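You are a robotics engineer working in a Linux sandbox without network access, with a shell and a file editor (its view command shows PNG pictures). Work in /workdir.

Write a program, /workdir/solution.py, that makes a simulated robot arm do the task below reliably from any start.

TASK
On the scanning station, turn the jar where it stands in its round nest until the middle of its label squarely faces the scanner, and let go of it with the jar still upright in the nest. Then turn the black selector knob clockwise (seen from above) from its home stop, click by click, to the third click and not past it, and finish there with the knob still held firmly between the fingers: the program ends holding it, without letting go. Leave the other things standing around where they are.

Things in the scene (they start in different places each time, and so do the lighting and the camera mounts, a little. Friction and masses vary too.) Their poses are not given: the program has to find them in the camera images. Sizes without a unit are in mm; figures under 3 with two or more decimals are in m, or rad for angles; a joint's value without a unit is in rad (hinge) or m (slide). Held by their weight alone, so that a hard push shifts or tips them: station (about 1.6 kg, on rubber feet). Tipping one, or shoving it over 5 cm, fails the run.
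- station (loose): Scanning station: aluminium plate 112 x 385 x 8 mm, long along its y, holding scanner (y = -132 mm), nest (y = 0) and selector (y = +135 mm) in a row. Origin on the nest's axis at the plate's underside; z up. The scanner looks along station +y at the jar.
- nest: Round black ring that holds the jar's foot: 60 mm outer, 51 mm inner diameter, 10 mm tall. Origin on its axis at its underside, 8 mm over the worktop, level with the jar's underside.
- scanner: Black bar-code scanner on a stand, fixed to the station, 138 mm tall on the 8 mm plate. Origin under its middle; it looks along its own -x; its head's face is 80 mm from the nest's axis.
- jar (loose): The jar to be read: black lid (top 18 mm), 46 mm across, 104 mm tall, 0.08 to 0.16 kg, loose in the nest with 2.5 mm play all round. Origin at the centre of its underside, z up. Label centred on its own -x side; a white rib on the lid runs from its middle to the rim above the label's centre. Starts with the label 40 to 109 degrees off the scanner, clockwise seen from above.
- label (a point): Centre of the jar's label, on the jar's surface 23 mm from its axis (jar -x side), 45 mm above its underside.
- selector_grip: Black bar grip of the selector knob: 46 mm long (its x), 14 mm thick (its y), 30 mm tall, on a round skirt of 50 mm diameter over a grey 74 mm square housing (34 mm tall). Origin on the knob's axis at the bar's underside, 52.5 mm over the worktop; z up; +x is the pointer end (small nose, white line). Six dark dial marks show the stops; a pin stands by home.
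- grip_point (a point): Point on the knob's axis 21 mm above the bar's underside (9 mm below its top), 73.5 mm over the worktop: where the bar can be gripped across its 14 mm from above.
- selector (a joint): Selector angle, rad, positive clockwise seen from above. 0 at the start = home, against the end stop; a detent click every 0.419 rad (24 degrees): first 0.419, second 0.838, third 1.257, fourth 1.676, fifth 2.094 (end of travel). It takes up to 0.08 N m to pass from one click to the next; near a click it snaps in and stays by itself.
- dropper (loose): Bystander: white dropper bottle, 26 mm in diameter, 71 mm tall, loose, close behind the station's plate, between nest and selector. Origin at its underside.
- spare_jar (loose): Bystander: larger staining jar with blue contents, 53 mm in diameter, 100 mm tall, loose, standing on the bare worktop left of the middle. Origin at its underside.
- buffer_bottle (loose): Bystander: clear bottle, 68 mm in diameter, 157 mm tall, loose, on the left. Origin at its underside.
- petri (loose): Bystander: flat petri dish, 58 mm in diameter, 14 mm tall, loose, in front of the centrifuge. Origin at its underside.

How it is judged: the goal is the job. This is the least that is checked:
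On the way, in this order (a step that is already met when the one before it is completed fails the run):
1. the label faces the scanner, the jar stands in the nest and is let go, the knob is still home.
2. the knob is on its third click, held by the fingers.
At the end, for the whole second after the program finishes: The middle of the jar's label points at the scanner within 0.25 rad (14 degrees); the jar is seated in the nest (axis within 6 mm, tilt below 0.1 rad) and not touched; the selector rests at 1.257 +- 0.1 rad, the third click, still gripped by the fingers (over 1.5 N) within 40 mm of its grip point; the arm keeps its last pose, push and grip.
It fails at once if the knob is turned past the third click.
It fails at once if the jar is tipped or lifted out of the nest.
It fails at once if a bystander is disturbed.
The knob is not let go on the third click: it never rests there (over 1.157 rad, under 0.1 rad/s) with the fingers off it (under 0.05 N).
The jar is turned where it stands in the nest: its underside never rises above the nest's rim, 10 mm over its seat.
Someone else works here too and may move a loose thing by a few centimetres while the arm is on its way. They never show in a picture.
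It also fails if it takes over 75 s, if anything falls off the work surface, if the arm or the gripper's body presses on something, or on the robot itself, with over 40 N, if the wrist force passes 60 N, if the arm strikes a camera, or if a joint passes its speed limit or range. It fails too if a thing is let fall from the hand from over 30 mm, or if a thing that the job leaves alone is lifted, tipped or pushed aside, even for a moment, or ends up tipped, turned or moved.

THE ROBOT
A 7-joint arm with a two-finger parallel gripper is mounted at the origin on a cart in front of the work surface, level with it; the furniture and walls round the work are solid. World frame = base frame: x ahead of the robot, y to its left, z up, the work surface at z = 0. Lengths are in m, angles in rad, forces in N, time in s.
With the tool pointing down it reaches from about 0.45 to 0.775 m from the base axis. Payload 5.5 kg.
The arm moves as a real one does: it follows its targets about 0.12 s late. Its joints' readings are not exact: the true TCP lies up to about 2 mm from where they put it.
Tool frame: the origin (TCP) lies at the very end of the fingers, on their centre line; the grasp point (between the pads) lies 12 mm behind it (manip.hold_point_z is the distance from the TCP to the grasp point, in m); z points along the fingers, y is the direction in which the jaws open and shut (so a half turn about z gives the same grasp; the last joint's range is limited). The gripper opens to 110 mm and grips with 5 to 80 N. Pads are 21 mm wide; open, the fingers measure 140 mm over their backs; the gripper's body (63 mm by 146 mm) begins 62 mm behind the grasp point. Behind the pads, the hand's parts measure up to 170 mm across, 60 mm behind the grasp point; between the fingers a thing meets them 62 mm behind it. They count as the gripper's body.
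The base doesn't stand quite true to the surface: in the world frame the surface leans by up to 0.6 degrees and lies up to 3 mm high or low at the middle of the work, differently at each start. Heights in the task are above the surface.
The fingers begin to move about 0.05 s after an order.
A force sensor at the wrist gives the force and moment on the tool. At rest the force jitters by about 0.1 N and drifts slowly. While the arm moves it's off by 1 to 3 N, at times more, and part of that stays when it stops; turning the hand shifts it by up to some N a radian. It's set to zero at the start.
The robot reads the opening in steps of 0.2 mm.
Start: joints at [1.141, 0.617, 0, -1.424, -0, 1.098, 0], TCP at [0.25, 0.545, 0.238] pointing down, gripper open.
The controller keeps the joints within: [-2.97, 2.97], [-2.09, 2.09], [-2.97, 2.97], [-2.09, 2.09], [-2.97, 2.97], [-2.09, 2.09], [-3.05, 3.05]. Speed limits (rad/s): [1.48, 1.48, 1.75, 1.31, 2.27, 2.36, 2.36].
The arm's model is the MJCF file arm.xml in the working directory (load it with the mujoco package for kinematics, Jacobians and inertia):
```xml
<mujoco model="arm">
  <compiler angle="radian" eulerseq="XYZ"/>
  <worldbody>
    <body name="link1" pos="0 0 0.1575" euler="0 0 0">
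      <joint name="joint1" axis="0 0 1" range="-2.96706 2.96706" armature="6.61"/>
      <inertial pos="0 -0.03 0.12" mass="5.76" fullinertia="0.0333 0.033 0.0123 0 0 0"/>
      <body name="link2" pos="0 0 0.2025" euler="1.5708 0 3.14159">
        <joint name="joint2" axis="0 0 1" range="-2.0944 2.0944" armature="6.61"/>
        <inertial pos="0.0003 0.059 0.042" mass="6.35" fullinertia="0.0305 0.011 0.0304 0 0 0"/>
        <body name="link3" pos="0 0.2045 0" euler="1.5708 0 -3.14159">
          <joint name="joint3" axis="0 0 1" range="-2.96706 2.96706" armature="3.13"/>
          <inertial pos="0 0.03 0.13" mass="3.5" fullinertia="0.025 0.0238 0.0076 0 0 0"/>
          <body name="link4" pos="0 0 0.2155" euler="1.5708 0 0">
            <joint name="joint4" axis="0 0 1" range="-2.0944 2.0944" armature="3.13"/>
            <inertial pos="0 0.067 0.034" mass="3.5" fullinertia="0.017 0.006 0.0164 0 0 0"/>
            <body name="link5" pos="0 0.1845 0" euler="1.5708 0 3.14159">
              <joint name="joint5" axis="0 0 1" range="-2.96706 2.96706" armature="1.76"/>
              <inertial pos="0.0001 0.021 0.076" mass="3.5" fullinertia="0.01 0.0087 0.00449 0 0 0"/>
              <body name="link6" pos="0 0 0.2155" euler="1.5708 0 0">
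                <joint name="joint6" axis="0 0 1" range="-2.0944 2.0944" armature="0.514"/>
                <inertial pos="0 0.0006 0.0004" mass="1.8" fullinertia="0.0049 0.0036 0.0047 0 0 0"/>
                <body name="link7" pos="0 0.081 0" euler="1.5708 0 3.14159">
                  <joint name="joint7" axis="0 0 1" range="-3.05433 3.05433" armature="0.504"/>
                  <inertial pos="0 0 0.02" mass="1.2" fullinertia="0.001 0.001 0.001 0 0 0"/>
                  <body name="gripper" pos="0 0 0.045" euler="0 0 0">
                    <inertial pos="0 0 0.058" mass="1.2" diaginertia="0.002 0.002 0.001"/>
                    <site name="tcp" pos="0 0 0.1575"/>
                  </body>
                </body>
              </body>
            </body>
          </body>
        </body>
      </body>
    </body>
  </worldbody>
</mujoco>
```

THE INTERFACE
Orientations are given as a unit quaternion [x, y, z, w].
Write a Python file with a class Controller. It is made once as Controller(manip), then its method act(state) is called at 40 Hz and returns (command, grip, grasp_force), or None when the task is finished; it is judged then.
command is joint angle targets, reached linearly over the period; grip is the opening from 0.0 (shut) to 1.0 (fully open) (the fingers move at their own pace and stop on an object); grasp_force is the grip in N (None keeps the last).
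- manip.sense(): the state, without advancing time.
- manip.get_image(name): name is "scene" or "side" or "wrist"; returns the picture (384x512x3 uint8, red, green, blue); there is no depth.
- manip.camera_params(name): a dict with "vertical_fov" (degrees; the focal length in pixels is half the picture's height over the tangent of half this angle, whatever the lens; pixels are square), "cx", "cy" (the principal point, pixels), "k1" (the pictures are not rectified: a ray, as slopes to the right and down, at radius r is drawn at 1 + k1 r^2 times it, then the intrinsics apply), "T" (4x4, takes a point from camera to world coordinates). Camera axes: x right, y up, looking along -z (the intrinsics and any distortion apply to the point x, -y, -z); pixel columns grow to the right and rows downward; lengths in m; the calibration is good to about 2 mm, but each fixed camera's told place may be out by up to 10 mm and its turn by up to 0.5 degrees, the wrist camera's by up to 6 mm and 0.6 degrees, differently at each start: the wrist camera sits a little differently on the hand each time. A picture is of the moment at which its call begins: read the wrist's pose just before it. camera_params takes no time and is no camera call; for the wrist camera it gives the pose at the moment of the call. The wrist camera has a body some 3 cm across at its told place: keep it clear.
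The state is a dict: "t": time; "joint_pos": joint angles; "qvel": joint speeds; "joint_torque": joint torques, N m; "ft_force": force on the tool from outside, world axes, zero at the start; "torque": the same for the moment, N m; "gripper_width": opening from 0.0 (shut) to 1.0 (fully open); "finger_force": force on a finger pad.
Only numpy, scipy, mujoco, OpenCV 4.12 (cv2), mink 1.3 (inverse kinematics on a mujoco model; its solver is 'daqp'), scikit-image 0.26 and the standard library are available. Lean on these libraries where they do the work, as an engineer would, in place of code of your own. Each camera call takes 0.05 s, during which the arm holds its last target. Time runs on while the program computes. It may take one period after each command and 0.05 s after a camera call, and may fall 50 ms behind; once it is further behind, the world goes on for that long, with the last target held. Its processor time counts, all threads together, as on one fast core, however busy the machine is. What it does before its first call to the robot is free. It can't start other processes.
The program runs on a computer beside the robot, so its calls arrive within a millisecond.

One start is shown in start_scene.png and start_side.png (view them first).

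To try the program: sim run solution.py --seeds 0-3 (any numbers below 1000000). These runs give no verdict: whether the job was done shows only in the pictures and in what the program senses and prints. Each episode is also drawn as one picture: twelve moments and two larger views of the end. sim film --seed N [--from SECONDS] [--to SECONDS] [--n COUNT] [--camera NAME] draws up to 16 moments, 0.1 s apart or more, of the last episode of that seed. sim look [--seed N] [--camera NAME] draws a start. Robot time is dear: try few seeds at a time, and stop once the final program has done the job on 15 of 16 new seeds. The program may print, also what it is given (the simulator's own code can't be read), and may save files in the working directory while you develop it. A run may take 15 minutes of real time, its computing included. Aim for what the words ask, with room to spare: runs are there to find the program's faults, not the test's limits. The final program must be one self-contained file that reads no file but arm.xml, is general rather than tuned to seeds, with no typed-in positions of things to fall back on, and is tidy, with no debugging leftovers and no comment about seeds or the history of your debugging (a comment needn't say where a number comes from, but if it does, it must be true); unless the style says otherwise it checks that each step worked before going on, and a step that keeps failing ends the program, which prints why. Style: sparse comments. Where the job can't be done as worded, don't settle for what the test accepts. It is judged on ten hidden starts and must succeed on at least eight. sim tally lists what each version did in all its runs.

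View /workdir/start_scene.png

View /workdir/start_side.png

```bash
cd /workdir; ls -la; sim --help; sim run --help; sim look --help; sim film --help; nproc
```

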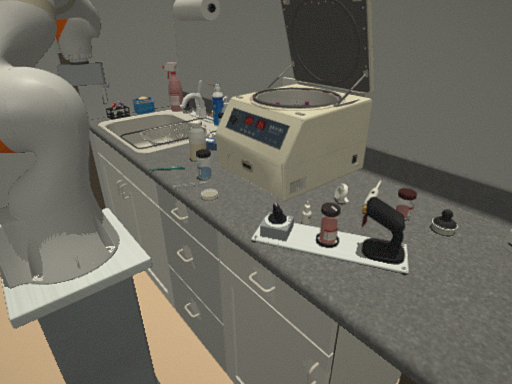

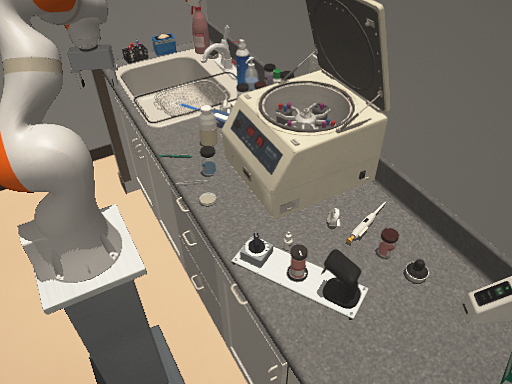

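```text
total 656
drwxr-xr-x  3 agent agent   4096 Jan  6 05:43 .
drwxr-xr-x 23 root  root    4096 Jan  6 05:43 ..
-rw-r--r--  1 agent agent   2241 Jan  1  1970 arm.xml
drwxr-xr-x  2 agent agent   4096 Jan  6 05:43 pics
-rw-r--r--  1 agent agent 329032 Jan  1  1970 start_scene.png
-rw-r--r--  1 agent agent 320542 Jan  1  1970 start_side.png
usage: sim [-h] {run,look,film,tally} ...

positional arguments:
  {run,look,film,tally}

options:
  -h, --help            show this help message and exit
usage: sim run [-h] [--seeds SEEDS] [--film] program

positional arguments:
  program

options:
  -h, --help     show this help message and exit
  --seeds SEEDS
  --film
usage: sim look [-h] [--seed SEED] [--camera CAMERA]

options:
  -h, --help       show this help message and exit
  --seed SEED
  --camera CAMERA
usage: sim film [-h] [--seed SEED] [--from START] [--to STOP] [--n N]
                [--camera CAMERA]

options:
  -h, --help       show this help message and exit
  --seed SEED
  --from START
  --to STOP
  --n N
  --camera CAMERA
4
```

```bash
cd /workdir; for s in 1 2 3; do for c in scene side wrist; do sim look --seed $s --camera $c; done; done; ls pics; sim tally
cat > probe.py <<'E'
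import numpy as np, cv2, pickle
class Controller:
    def __init__(s,m):
        s.m=m
        print([a for a in dir(m) if not a.startswith('_')], m.hold_point_z)
    def act(s,st):
        np.set_printoptions(precision=4,suppress=True)
        print(st)
        for n in ('scene','side','wrist'):
            print(n,s.m.camera_params(n))
        return None
E
sim run probe.py --seeds 1
```

```text
picture: /workdir/pics/look_1.png
picture: /workdir/pics/look_2.png
picture: /workdir/pics/look_3.png
picture: /workdir/pics/look_4.png
picture: /workdir/pics/look_5.png
picture: /workdir/pics/look_6.png
picture: /workdir/pics/look_7.png
picture: /workdir/pics/look_8.png
picture: /workdir/pics/look_9.png
look_1.png
look_2.png
look_3.png
look_4.png
look_5.png
look_6.png
look_7.png
look_8.png
look_9.png
no runs yet
seed 1: ran (1.3 s)
  peaks (forces smoothed over 0.04 s; joint_speed as a share of its limit): {'wrist_N': 0.03, 'joint_speed': 0.0}
  printed:
    ['IKError', 'camera_params', 'get_image', 'hold_point_z', 'sense'] 0.0125
    {'t': 0.0, 'joint_pos': array([ 1.141 ,  0.6173,  0.    , -1.4244,  0.    ,  1.0983, -0.    ]), 'qvel': array([-0.0023, -0.0003,  0.0029,  0.002 ,  0.0014,  0.0021,  0.0014]), 'joint_torque': array([ -0.4628, -60.0713,  -0.7196,  24.8173,  -0.6523,  -0.0153,
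             0.0131]), 'ft_force': array([0., 0., 0.]), 'torque': array([ 0.0022, -0.005 ,  0.0015]), 'finger_force': 0.0, 'gripper_width': 1.0000361990950226}
    scene {'vertical_fov': 60.24053837350688, 'cx': 256.37407848911806, 'cy': 181.07692878597445, 'k1': -0.03365845533003493, 'T': array([[ 0.7807,  0.2673, -0.5648, -0.0319],
           [-0.6248,  0.3197, -0.7123, -0.8274],
           [-0.0098,  0.9091,  0.4166,  0.4937],
           [ 0.    ,  0.    ,  0.    ,  1.    ]])}
    side {'vertical_fov': 47.30087518101317, 'cx': 254.92629980230961, 'cy': 195.55328170668255, 'k1': -0.06466346851826044, 'T': array([[ 0.8772,  0.3448, -0.3342,  0.0511],
           [-0.4799,  0.6065, -0.6339, -1.0172],
           [-0.0159,  0.7164,  0.6975,  1.0283],
           [ 0.    ,  0.    ,  0.    ,  1.    ]])}
    wrist {'vertical_fov': 50.977528522867615, 'cx': 248.92617121692464, 'cy': 199.4075431410317, 'k1': -0.09329242574990179, 'T': array([[ 0.9092,  0.4019,  0.1083,  0.265 ],
           [-0.4163,  0.8784,  0.2347,  0.6112],
           [-0.0008, -0.2585,  0.966 ,  0.3745],
           [ 0.    ,  0.    ,  0.    ,  1.    ]])}
1 run
```

```bash
cd /workdir; python -c "
import cv2,numpy as np
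I=[cv2.imread(f'pics/look_{i}.png') for i in range(1,10)]
print([i.shape for i in I])
cv2.imwrite('m.png',np.vstack([np.hstack(I[3*k:3*k+3]) for k in range(3)]))"
```

View /workdir/m.png

```text
[(384, 512, 3), (384, 512, 3), (384, 512, 3), (384, 512, 3), (384, 512, 3), (384, 512, 3), (384, 512, 3), (384, 512, 3), (384, 512, 3)]
```

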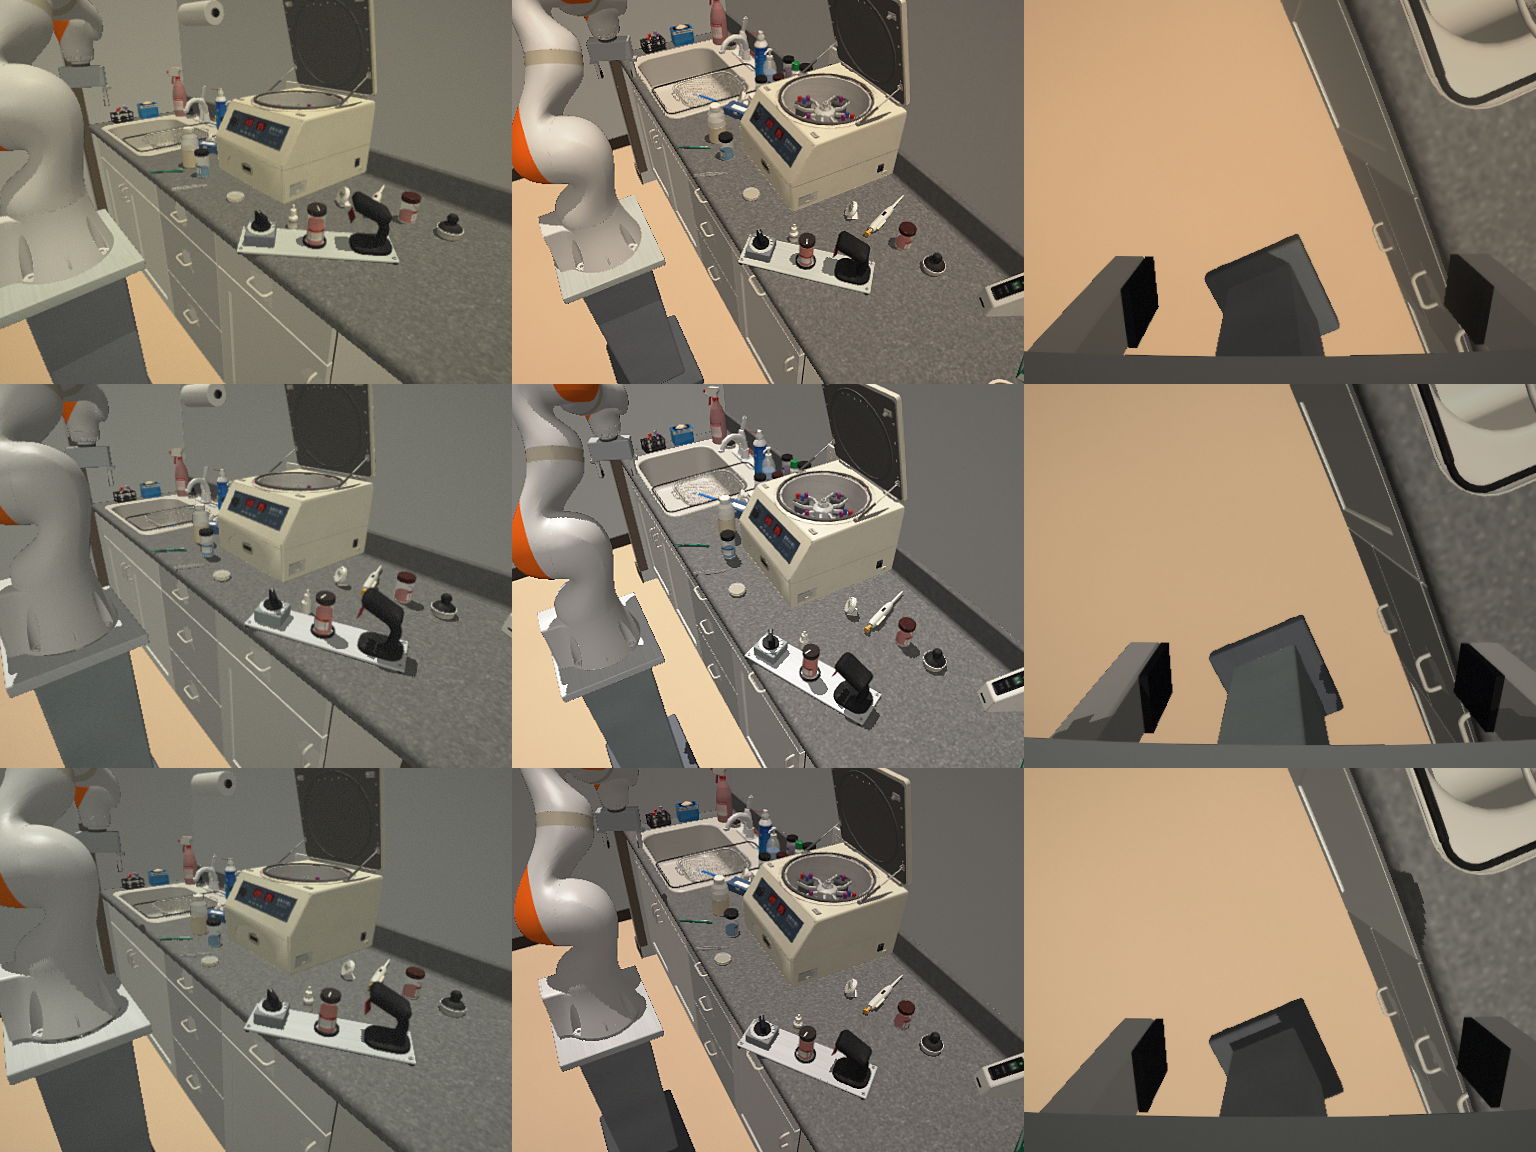

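```bash
cd /workdir; cat > geo.py <<'E'
import numpy as np, cv2, mujoco
np.set_printoptions(precision=4,suppress=True)
sc={'vertical_fov': 60.24053837350688, 'cx': 256.37407848911806, 'cy': 181.07692878597445, 'k1': -0.03365845533003493, 'T': np.array([[ 0.7807,  0.2673, -0.5648, -0.0319],[-0.6248,  0.3197, -0.7123, -0.8274],[-0.0098,  0.9091,  0.4166,  0.4937],[0,0,0,1]])}
sd={'vertical_fov': 47.30087518101317, 'cx': 254.92629980230961, 'cy': 195.55328170668255, 'k1': -0.06466346851826044, 'T': np.array([[ 0.8772,  0.3448, -0.3342,  0.0511],[-0.4799,  0.6065, -0.6339, -1.0172],[-0.0159,  0.7164,  0.6975,  1.0283],[0,0,0,1]])}
def ray(c,u,v):
    f=192/np.tan(np.radians(c['vertical_fov'])/2);d=np.array([u-c['cx'],v-c['cy']])/f;p=d.copy()
    for _ in range(10):p=d/(1+c['k1']*p@p)
    r=c['T'][:3,:3]@[p[0],-p[1],-1];return c['T'][:3,3],r/np.linalg.norm(r)
def pl(c,u,v,z):
    o,r=ray(c,u,v);return o+r*(z-o[2])/r[2]
def tri(a,b):
    A=0;B=0
    for o,r in (ray(sc,*a),ray(sd,*b)):
        P=np.eye(3)-np.outer(r,r);A=A+P;B=B+P@o
    return np.linalg.solve(A,B)
print('jar',tri((317,207),(807-512,238)))
print('knob',tri((260,215),(761-512,234)))
print('cent near bottom',pl(sd,790-512,210,0), 'back',pl(sd,897-512,165,0))
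print('cent top',tri((285,122),(808-512,143)),tri((375,100),(905-512,112)),tri((232,97),(756-512,87)),tri((270,160),(775-512,180)))
print('spare',pl(sd,726-512,158,0),'buffer',pl(sd,717-512,140,0),'edge',pl(sd,730-512,250,0))
m=mujoco.MjModel.from_xml_path('arm.xml');d=mujoco.MjData(m);d.qpos[:]=[ 1.141 ,  0.6173,  0.    , -1.4244,  0.    ,  1.0983, -0.    ];mujoco.mj_forward(m,d)
T=np.eye(4);T[:3,:3]=d.site_xmat[0].reshape(3,3);T[:3,3]=d.site_xpos[0];print(T)
W=np.array([[ 0.9092,  0.4019,  0.1083,  0.265 ],[-0.4163,  0.8784,  0.2347,  0.6112],[-0.0008, -0.2585,  0.966 ,  0.3745],[0,0,0,1]])
print(np.linalg.inv(T)@W)
E
python geo.py; python -c "
import cv2
a=cv2.imread('pics/look_1.png')[170:290,220:420];b=cv2.imread('pics/look_2.png')[195:315,205:405]
c=cv2.imread('pics/look_4.png')[180:300,230:430];d=cv2.imread('pics/look_5.png')[230:350,215:415]
import numpy as np
cv2.imwrite('m.png',cv2.resize(np.vstack([np.hstack([a,b]),np.hstack([c,d])]),None,fx=4,fy=4,interpolation=cv2.INTER_CUBIC))"
```

View /workdir/m.png

```text
jar [ 0.506  -0.3809  0.1103]
knob [ 0.416  -0.2791  0.0759]
cent near bottom [ 0.5767 -0.1788  0.    ] back [ 1.0293 -0.1763  0.    ]
cent top [ 0.6292 -0.1549  0.2451] [ 0.9482 -0.2233  0.2823] [0.6214 0.1255 0.2843] [ 0.5115 -0.1993  0.1759]
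spare [0.5077 0.1669 0.    ] buffer [0.5236 0.2847 0.    ] edge [ 0.3357 -0.2329  0.    ]
[[-0.4167 -0.9091  0.0007  0.25  ]
 [-0.909   0.4167  0.0014  0.5455]
 [-0.0016  0.     -1.      0.2375]
 [ 0.      0.      0.      1.    ]]
[[-0.0004 -0.9656 -0.26   -0.0662]
 [-1.      0.0007 -0.0007  0.0138]
 [ 0.0008  0.26   -0.9656 -0.1369]
 [ 0.      0.      0.      1.    ]]
```

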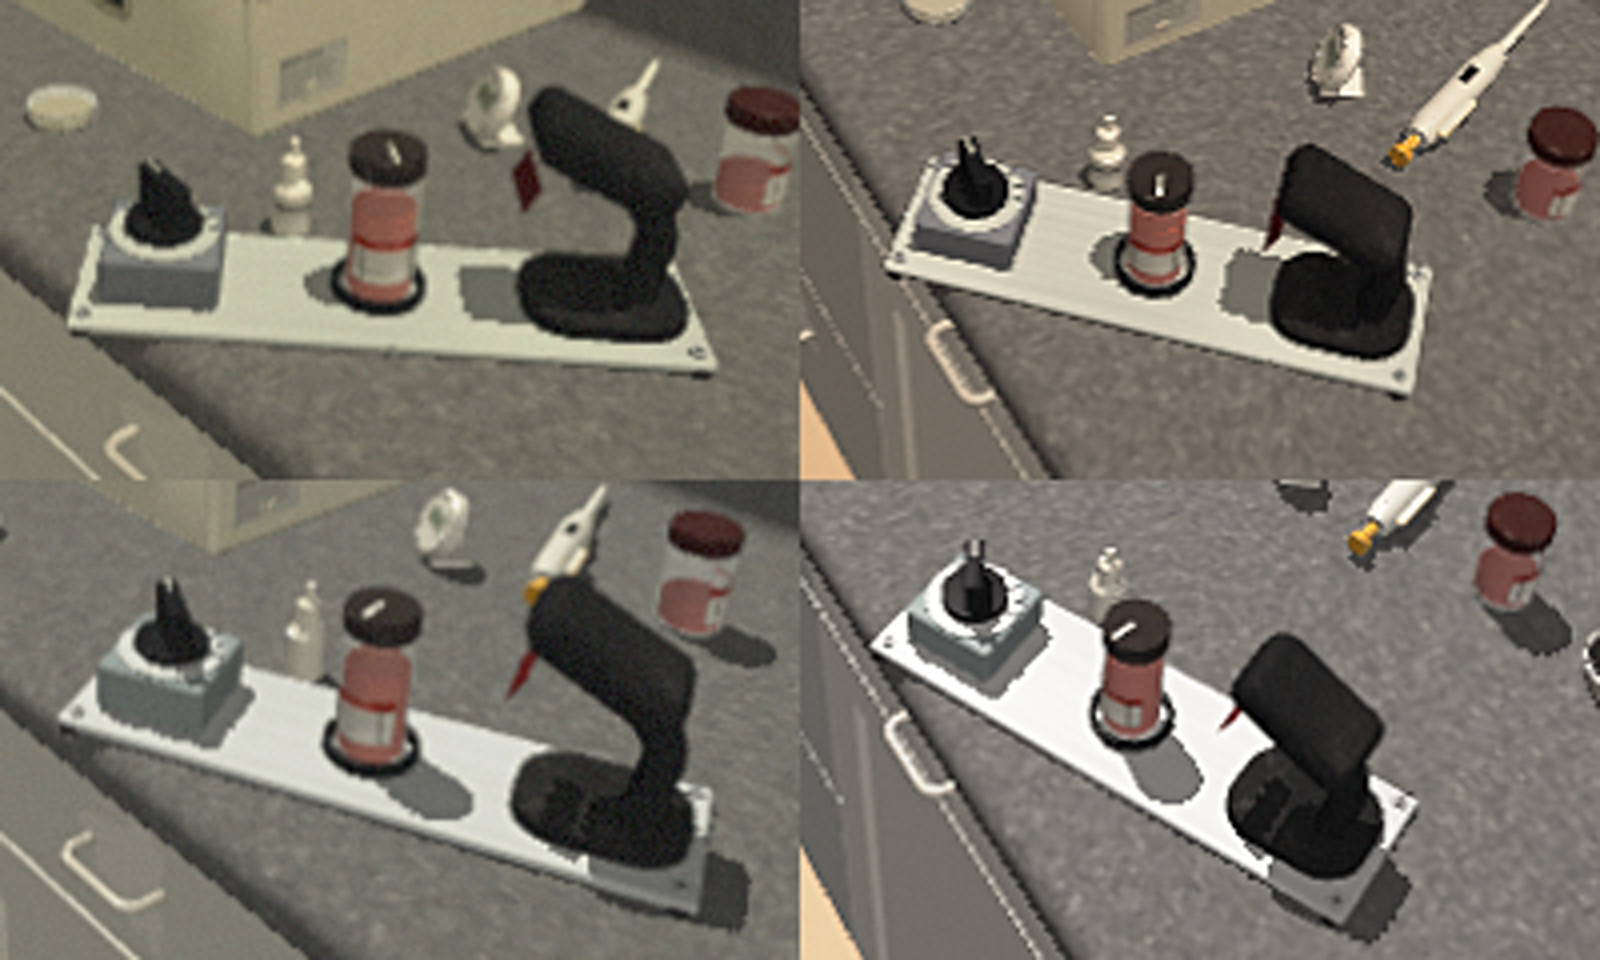

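```bash
cd /workdir; mkdir -p data; cat > survey.py <<'E'
import numpy as np, cv2, pickle, mujoco, mink, time, os
def down(cam):  # cam: direction in which camera sits
    x=np.array([-np.cos(cam),-np.sin(cam),0]);z=np.array([0,0,-1.]);return np.c_[x,np.cross(z,x),z]
class Controller:
    def __init__(s,m):
        s.m=m; s.model=mujoco.MjModel.from_xml_path('arm.xml'); s.c=mink.Configuration(s.model)
        s.task=mink.FrameTask('tcp','site',1,1); s.post=mink.PostureTask(s.model,[0,0,1e-1,0,0,0,0]); s.post.set_target(np.zeros(7))
        s.g=s.run(); s.out=[]; s.grip=1.0; s.log=[]
    def ik(s,p,a):
        s.task.set_target(mink.SE3.from_rotation_and_translation(mink.SO3.from_matrix(down(a)),p))
        for _ in range(3): s.c.integrate_inplace(mink.solve_ik(s.c,[s.task,s.post],1,'daqp',1e-8),1)
        return s.c.q.copy()
    def go(s,r,az,z,a,T):
        b=np.array([r,az,z,a]);A=s.cur
        for k in np.arange(1,T*40+1)/(T*40):
            w=A+(b-A)*(10*k**3-15*k**4+6*k**5)
            yield s.ik(np.array([w[0]*np.cos(w[1]),w[0]*np.sin(w[1]),w[2]]),w[3])
        s.cur=b
        for _ in range(16): yield s.c.q.copy()
    def shot(s,n):
        st=s.m.sense();p=s.m.camera_params(n);s.out.append((n,p,s.m.get_image(n),st))
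    def run(s):
        s.c.update(s.st['joint_pos']); s.cur=np.array([0.6,1.141,0.2375,1.141])
        for n in('scene','side','wrist'): s.shot(n)
        yield from s.go(.48,1.141,.36,1.141,1.5)
        yield from s.go(.48,-.6,.36,-.6,3); s.shot('wrist')
        J=(.633,-.645);K=(.501,-.591);Y=.72
        yield from s.go(*J,.27,Y,2); s.shot('wrist')
        yield from s.go(*J,.27,Y-np.pi,3); s.shot('wrist')
        yield from s.go(*J,.17,Y-np.pi,1); s.shot('wrist')
        yield from s.go(*J,.17,Y-np.pi/2,1.5); s.shot('wrist')
        s.grip=.65
        yield from s.go(*J,.135,Y-np.pi/2,1); s.shot('wrist')
        yield from s.go(*J,.17,Y-np.pi/2,1)
        yield from s.go(*K,.17,Y-np.pi/2,1.5); s.shot('wrist')
        s.grip=.4
        yield from s.go(*K,.11,Y-np.pi/2,1); s.shot('wrist')
        yield from s.go(*K,.11,Y-np.pi,1.5); s.shot('wrist')
        s.shot('scene');s.shot('side')
        pickle.dump((s.out,s.log),open(f'data/survey{len(os.listdir("data"))}.pkl','wb'))
    def act(s,st):
        s.st=st; s.log.append(st)
        q=next(s.g,None)
        return None if q is None else (q,s.grip,20)
E
sim run survey.py --seeds 1; python -c "
import pickle,cv2,numpy as np
o,l=pickle.load(open('data/survey0.pkl','rb'))
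I=[x[2][...,::-1] for x in o[3:12]]
cv2.imwrite('m.png',np.vstack([np.hstack(I[3*k:3*k+3]) for k in range(3)]))"
```

View /workdir/m.png

```text
seed 1: ran (24.4 s)
  peaks (forces smoothed over 0.04 s; joint_speed as a share of its limit): {'wrist_N': 1.36, 'joint_speed': 0.83}
seed 1 drawn, picture: /workdir/pics/film_2_1.png
1 run
```

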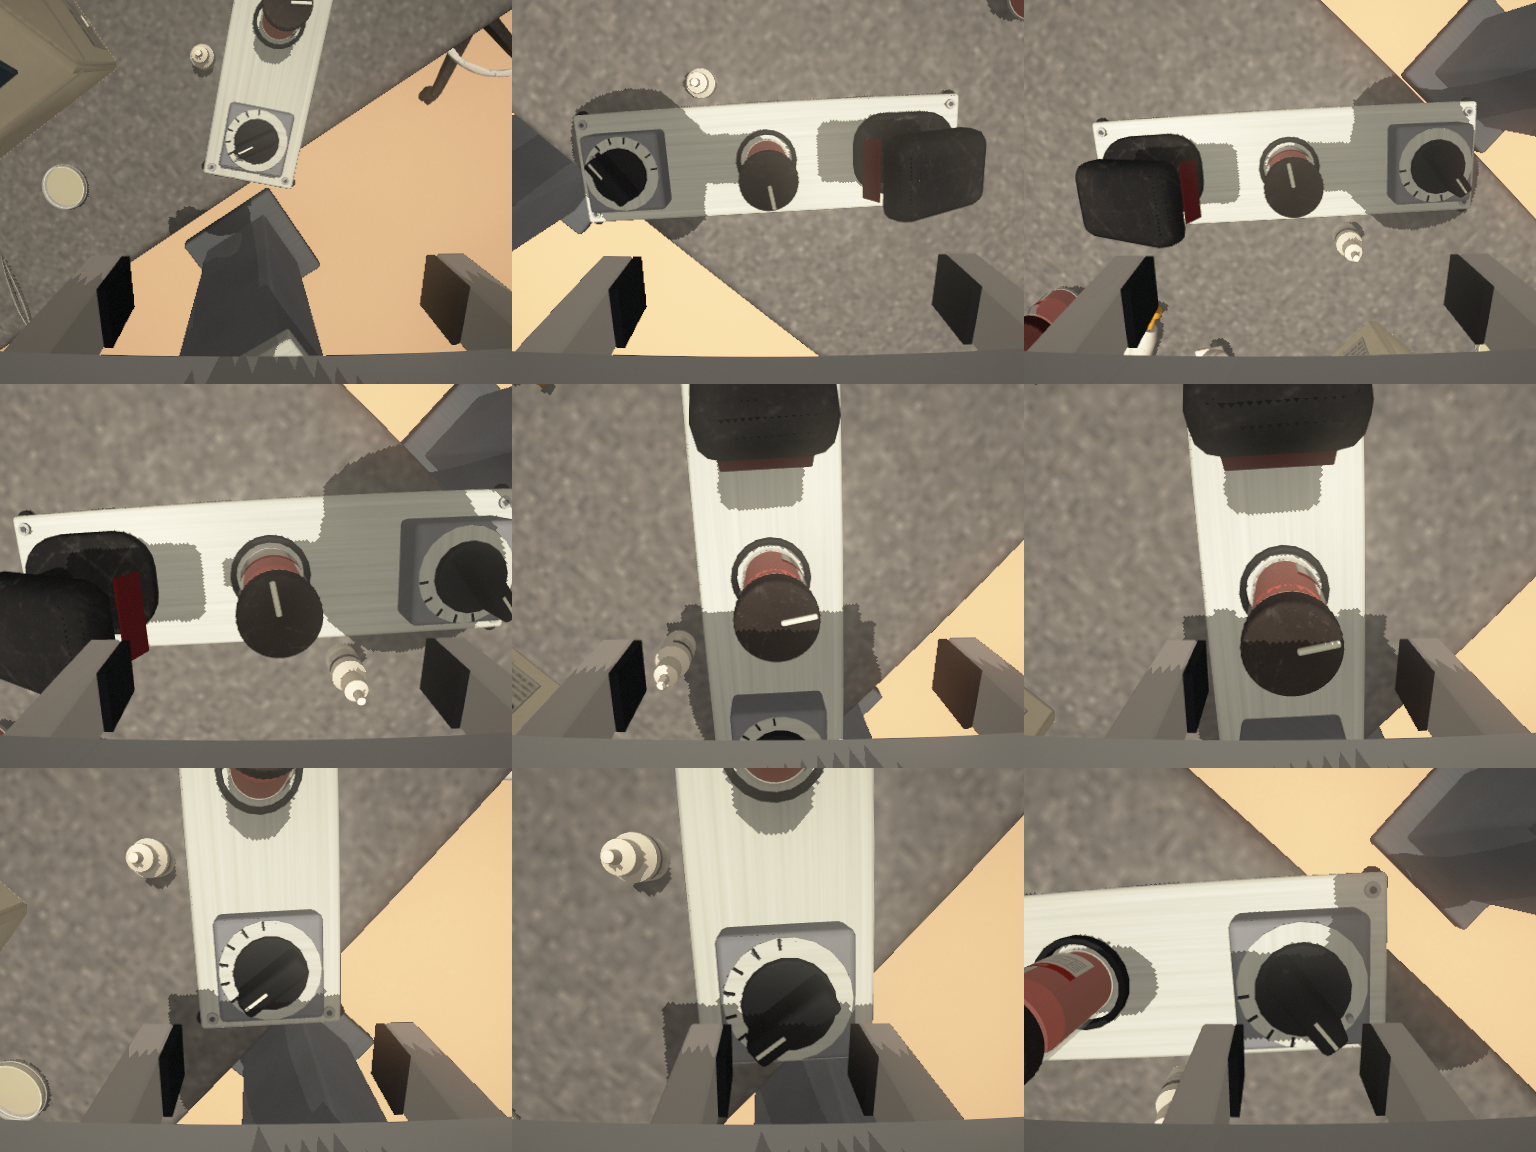

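```bash
cd /workdir; python -c "
import pickle,cv2,numpy as np
o,l=pickle.load(open('data/survey0.pkl','rb'))
I=[x[2][...,::-1] for x in o[3:12]]
z=lambda a:cv2.resize(a,(760,760),interpolation=cv2.INTER_CUBIC)
g=lambda a:(255*(a/255)**.6).astype('uint8')
cv2.imwrite('m.png',g(np.vstack([np.hstack([z(I[6][120:280,190:350]),z(I[8][120:310,190:380])]),np.hstack([z(I[3][130:290,190:350]),z(I[5][140:330,170:360])])])))
F=np.array([np.r_[s['t'],s['ft_force'],s['torque'],s['gripper_width']] for s in l]);np.set_printoptions(precision=4,suppress=True,linewidth=150);print(F[::20]);print(np.diff(F[-12:],axis=0).std(0)/1.41)"
```

View /workdir/m.png

View /workdir/pics/film_2_1.png

```text
[[ 0.      0.      0.      0.      0.0022 -0.005   0.0015  1.    ]
 [ 0.65    0.377   0.8362 -1.7095  0.0387 -0.0216  0.0051  1.    ]
 [ 1.15   -1.3693 -0.8937 -0.9703 -0.0235  0.0022  0.      1.    ]
 [ 1.65   -0.3823  0.3099  0.3691 -0.0202  0.0126 -0.0013  1.    ]
 [ 2.15   -0.064   0.1606 -0.0714  0.0053 -0.0011  0.0025  1.    ]
 [ 2.65   -0.8091  1.095   0.9003  0.0425  0.0624  0.0044  1.    ]
 [ 3.15   -0.7426  0.9013  1.2442  0.0838  0.0185 -0.0055  1.    ]
 [ 3.65   -0.9021  0.0541 -3.0493  0.0322 -0.0662  0.0044  1.    ]
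 [ 4.15   -2.7432 -1.815   0.9729 -0.0664 -0.0173  0.0254  1.    ]
 [ 4.65   -3.9211 -1.1461  0.4781 -0.0654  0.0547  0.0444  1.    ]
 [ 5.15   -4.952   1.1325  0.2647  0.0078  0.0307  0.0521  1.    ]
 [ 5.7    -5.1258  1.3645 -0.0324  0.0219  0.034   0.0499  1.    ]
 [ 6.2    -5.3775  1.9274  0.805   0.0296  0.046   0.0376  1.    ]
 [ 6.7    -4.9002 -3.2134  0.8538 -0.0032  0.0048  0.0162  1.    ]
 [ 7.2    -2.0429 -0.4309 -0.7615 -0.0205 -0.0166  0.014   1.    ]
 [ 7.7    -1.1849 -0.6406  0.0696  0.0006  0.0075 -0.0045  1.    ]
 [ 8.25   -1.5612 -0.5205 -0.0299 -0.0004  0.0106  0.003   1.    ]
 [ 8.75   -1.6229 -0.7071  0.1089  0.0033  0.0047  0.0104  1.    ]
 [ 9.25   -3.4023  0.5815  0.7073  0.0147  0.0226  0.0378  1.    ]
 [ 9.75   -5.2905  3.2355  0.9546  0.0238  0.0275  0.089   1.    ]
 [10.25   -3.5635  5.4216  0.9647  0.0348  0.0123  0.1009  1.    ]
 [10.75   -2.7515  6.2505 -0.2419  0.0364  0.0118  0.1028  1.    ]
 [11.25   -2.6641  6.1064  0.1037  0.0348  0.0091  0.1104  1.    ]
 [11.8    -2.3499  6.5337  1.4777  0.0348  0.0113  0.11    1.    ]
 [12.3    -2.2349  6.0788 -0.7565  0.0359  0.0061  0.109   1.    ]
 [12.8    -2.6305  6.1131  0.3665  0.035   0.0036  0.1139  1.    ]
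 [13.35   -2.6266  5.5897 -0.371   0.0335  0.0138  0.0934  1.    ]
 [13.85   -4.4075  4.0102 -1.4975  0.0249  0.0225  0.0951  1.    ]
 [14.35   -5.3164  1.8565  0.2464  0.0116  0.023   0.0759  1.    ]
 [14.9    -5.2732  2.076   0.0318  0.0195  0.0212  0.0694  0.9175]
 [15.4    -4.6692  1.8163  0.4761  0.02    0.0203  0.0624  0.6506]
 [15.9    -5.1699  1.9218 -0.1111  0.0119  0.0261  0.0662  0.6506]
 [16.45   -5.2207  2.0156 -0.2991  0.0149  0.0227  0.0635  0.6506]
 [16.95   -5.32    1.6978  1.037   0.0087  0.0283  0.0632  0.6506]
 [17.45   -5.2434  2.1226  0.1268  0.0184  0.0194  0.0667  0.6506]
 [17.95   -4.7426  1.5242 -0.2016 -0.0234 -0.0029  0.0628  0.6506]
 [18.45   -5.4679  2.4482  0.4132  0.0104  0.0168  0.0693  0.6506]
 [18.95   -5.3814  2.6447 -0.3066  0.0533  0.0592  0.0696  0.6506]
 [19.45   -5.0523  1.6262  0.1289  0.0104  0.0205  0.0678  0.6506]
 [20.     -5.5145  1.9097  0.8792  0.0161  0.0242  0.066   0.4003]
 [20.5    -5.0234  2.2068 -0.9654  0.0126  0.0313  0.0648  0.4003]
 [21.     -5.3075  1.7679  0.2796  0.0192  0.0275  0.0705  0.4003]
 [21.55   -6.0712  3.0367  0.3656  0.0214  0.0263  0.0873  0.4003]
 [22.05   -3.5411  4.1803  0.308   0.0256  0.0177  0.104   0.4003]
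 [22.55   -2.7214  5.9379  0.0629  0.0368  0.009   0.1015  0.4003]]
[0.     0.1481 0.1151 0.07   0.0026 0.0036 0.0023 0.    ]
```

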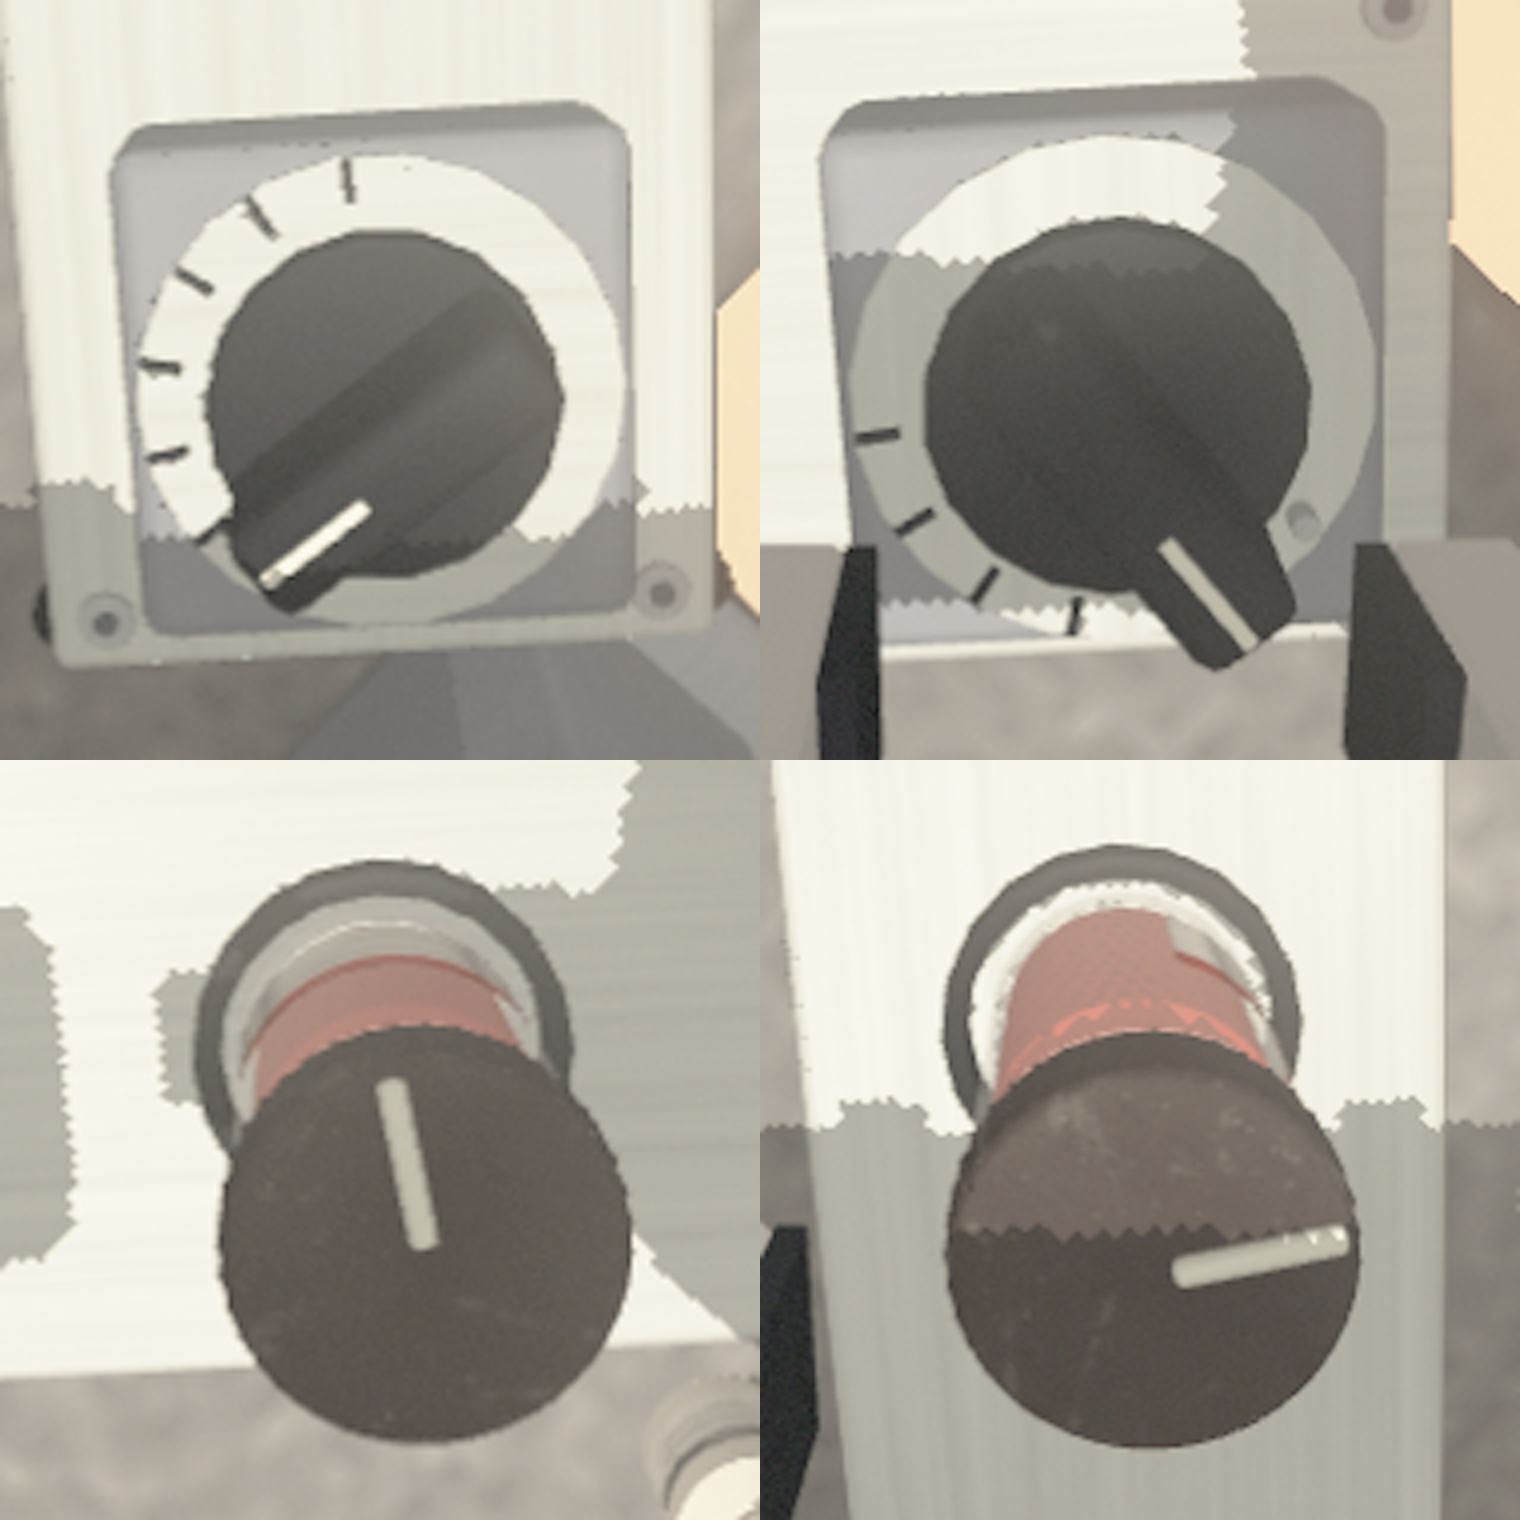

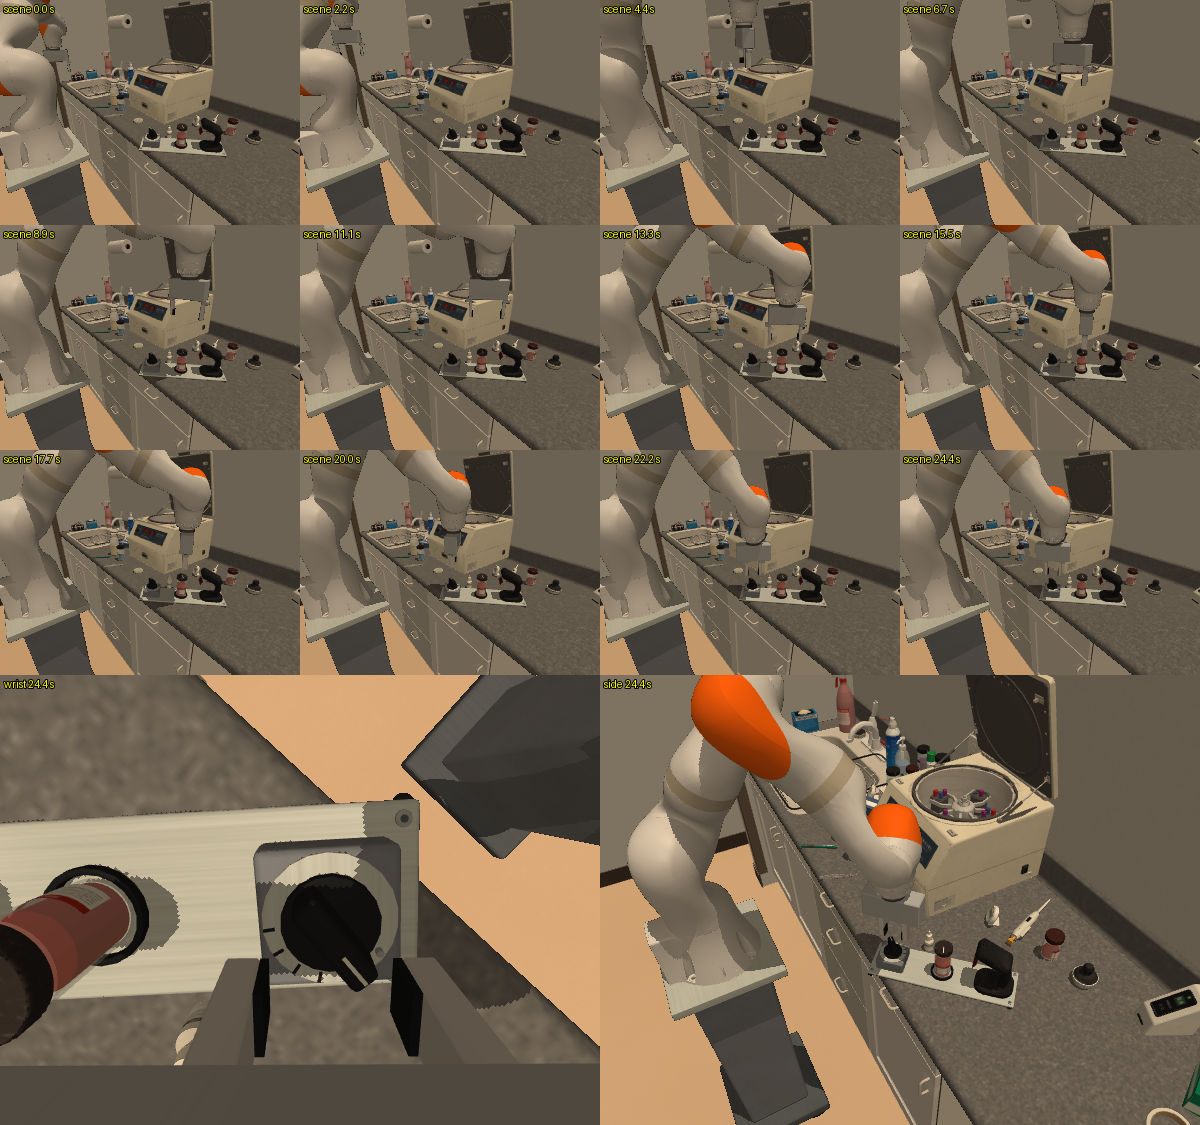

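```bash
cd /workdir; mkdir -p fixed; cat > probe.py <<'E'
import pickle,os
class Controller:
    def __init__(s,m): s.m=m
    def act(s,st):
        pickle.dump([(s.m.camera_params(n),s.m.get_image(n)) for n in ('scene','side')],open(f'fixed/{len(os.listdir("fixed")):02d}_{os.getpid()}.pkl','wb'))
E
sim run probe.py --seeds 2-9 | tail -1; ls fixed
cat > vis.py <<'E'
import cv2
import numpy as np
from scipy.optimize import least_squares
from scipy.spatial.transform import Rotation

PLATE_TOP = 0.008
PLATE_HALF_WIDTH = 0.056
NEST_RADIUS, NEST_TOP = 0.030, 0.018
JAR_RADIUS, LID_BOTTOM, LID_TOP = 0.023, 0.094, 0.112
KNOB_Y = 0.135
DIAL_TOP = 0.043
SKIRT_RADIUS, SKIRT_TOP = 0.025, 0.0525
BAR_TOP = 0.0825

def unit(a):
    return np.stack([np.cos(a), np.sin(a), np.zeros_like(a)], -1)

def transform(shift, rotvec):
    T = np.eye(4)
    T[:3, :3] = Rotation.from_rotvec(rotvec).as_matrix()
    T[:3, 3] = shift
    return T

def apply(T, p):
    return p @ T[:3, :3].T + T[:3, 3]

class View:
    def __init__(self, params, image):
        self.T = np.array(params["T"])
        self.gray = image.astype(np.float32).mean(2)
        self.focal = image.shape[0] / 2 / np.tan(np.radians(params["vertical_fov"]) / 2)
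        self.centre = np.array([params["cx"], params["cy"]])
        self.k1 = params["k1"]
    def project(self, p, T):
        c = apply(np.linalg.inv(T), p)
        s = c[..., :2] * [1, -1] / np.maximum(-c[..., 2:], 1e-6)
        r2 = np.minimum((s * s).sum(-1, keepdims=True), 1.5)
        return self.centre + self.focal * s * (1 + self.k1 * r2)
    def sample(self, px):
        m = px.astype(np.float32).reshape(-1, px.shape[-2], 2)
        return cv2.remap(self.gray, m, None, cv2.INTER_LINEAR, borderValue=np.nan).reshape(px.shape[:-1])
E
cat > t1.py <<'E'
from vis import *
import pickle, mujoco
np.set_printoptions(precision=4,suppress=True,linewidth=150)
o,l=pickle.load(open('data/survey0.pkl','rb'))
m=mujoco.MjModel.from_xml_path('arm.xml');d=mujoco.MjData(m)
V=[]
for n,p,im,st in o[2:12]:
    d.qpos[:]=st['joint_pos'];mujoco.mj_forward(m,d);T=np.eye(4);T[:3,:3]=d.site_xmat[0].reshape(3,3);T[:3,3]=d.site_xpos[0]
    X=np.linalg.inv(T)@p['T'];print(T[:3,3],X[:3,3]*1000,Rotation.from_matrix(X[:3,:3]).as_rotvec(),abs(st['qvel']).max()); V.append(View(p,im))
print(np.array([s['joint_pos'] for s in l[-14:]]).std(0)*1000)
S=transform([.506,-.381,0],[0,0,.68])
out=[]
for k,z in ((2,.008),(3,.008),(2,.112),(3,.112),(2,.14),(3,.14)):
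    v=V[k];Y,X=np.meshgrid(np.arange(-.25,.25,.0007),np.arange(-.1,.1,.0007));P=np.stack([X,Y,X*0+z],-1)
    g=np.nan_to_num(v.sample(v.project(apply(S,P),v.T)));g=255*(g/255)**.6
    g[(abs((X+.00035)%.05)<.0007)|(abs((Y+.00035)%.05)<.0007)]=128
    out.append(g)
cv2.imwrite('m.png',np.vstack([np.hstack(out[i:i+2]) for i in (0,2,4)]))
import geo
print('centrifuge corner',geo.pl(o[3][1],117,62,0),geo.pl(o[3][1],117,62,.02), geo.pl(o[5][1],1378-1024,322,0))
E
python t1.py
```

View /workdir/m.png

```text
8 run
00_1123.pkl
01_1125.pkl
02_1124.pkl
03_1128.pkl
04_1155.pkl
05_1158.pkl
06_1161.pkl
07_1169.pkl
[0.25   0.5455 0.2375] [ -66.27     13.7876 -136.8716] [ 2.0801 -2.0813 -0.2744] 0.0019159631910517275
[ 0.3962 -0.271   0.36  ] [ -66.2699   13.7864 -136.8695] [ 2.0801 -2.0813 -0.2744] 0.0014554535657636467
[ 0.5058 -0.3806  0.27  ] [ -66.2674   13.7914 -136.8697] [ 2.0801 -2.0813 -0.2744] 0.0032588849487174766
[ 0.5058 -0.3806  0.27  ] [ -66.2661   13.7924 -136.8705] [ 2.0801 -2.0813 -0.2744] 0.002025229536665056
[ 0.5058 -0.3806  0.17  ] [ -66.267    13.7915 -136.8683] [ 2.0801 -2.0813 -0.2744] 0.0018499886717014444
[ 0.5058 -0.3806  0.17  ] [ -66.2669   13.7912 -136.8669] [ 2.0801 -2.0813 -0.2744] 0.0032707201645235575
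[ 0.5058 -0.3806  0.135 ] [ -66.2655   13.7986 -136.8639] [ 2.0801 -2.0813 -0.2744] 0.0016965182402813115
[ 0.416  -0.2792  0.17  ] [ -66.269    13.7893 -136.8647] [ 2.0801 -2.0813 -0.2744] 0.0035614877595222926
[ 0.416  -0.2792  0.11  ] [ -66.2691   13.7969 -136.868 ] [ 2.0801 -2.0813 -0.2744] 0.0017302975939195854
[ 0.416  -0.2792  0.11  ] [ -66.2676   13.7933 -136.865 ] [ 2.0801 -2.0813 -0.2744] 0.002166011110870058
[0.0037 0.0034 0.0042 0.0032 0.0035 0.0031 1.1175]
jar [ 0.506  -0.3809  0.1103]
knob [ 0.416  -0.2791  0.0759]
cent near bottom [ 0.5767 -0.1788  0.    ] back [ 1.0293 -0.1763  0.    ]
cent top [ 0.6292 -0.1549  0.2451] [ 0.9482 -0.2233  0.2823] [0.6214 0.1255 0.2843] [ 0.5115 -0.1993  0.1759]
spare [0.5077 0.1669 0.    ] buffer [0.5236 0.2847 0.    ] edge [ 0.3357 -0.2329  0.    ]
[[-0.4167 -0.9091  0.0007  0.25  ]
 [-0.909   0.4167  0.0014  0.5455]
 [-0.0016  0.     -1.      0.2375]
 [ 0.      0.      0.      1.    ]]
[[-0.0004 -0.9656 -0.26   -0.0662]
 [-1.      0.0007 -0.0007  0.0138]
 [ 0.0008  0.26   -0.9656 -0.1369]
 [ 0.      0.      0.      1.    ]]
centrifuge corner [ 0.5776 -0.187   0.    ] [ 0.5728 -0.1915  0.02  ] [ 0.5779 -0.174   0.    ]
[ WARN:0@0.717] global loadsave.cpp:1063 imwrite_ Unsupported depth image for selected encoder is fallbacked to CV_8U.
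```

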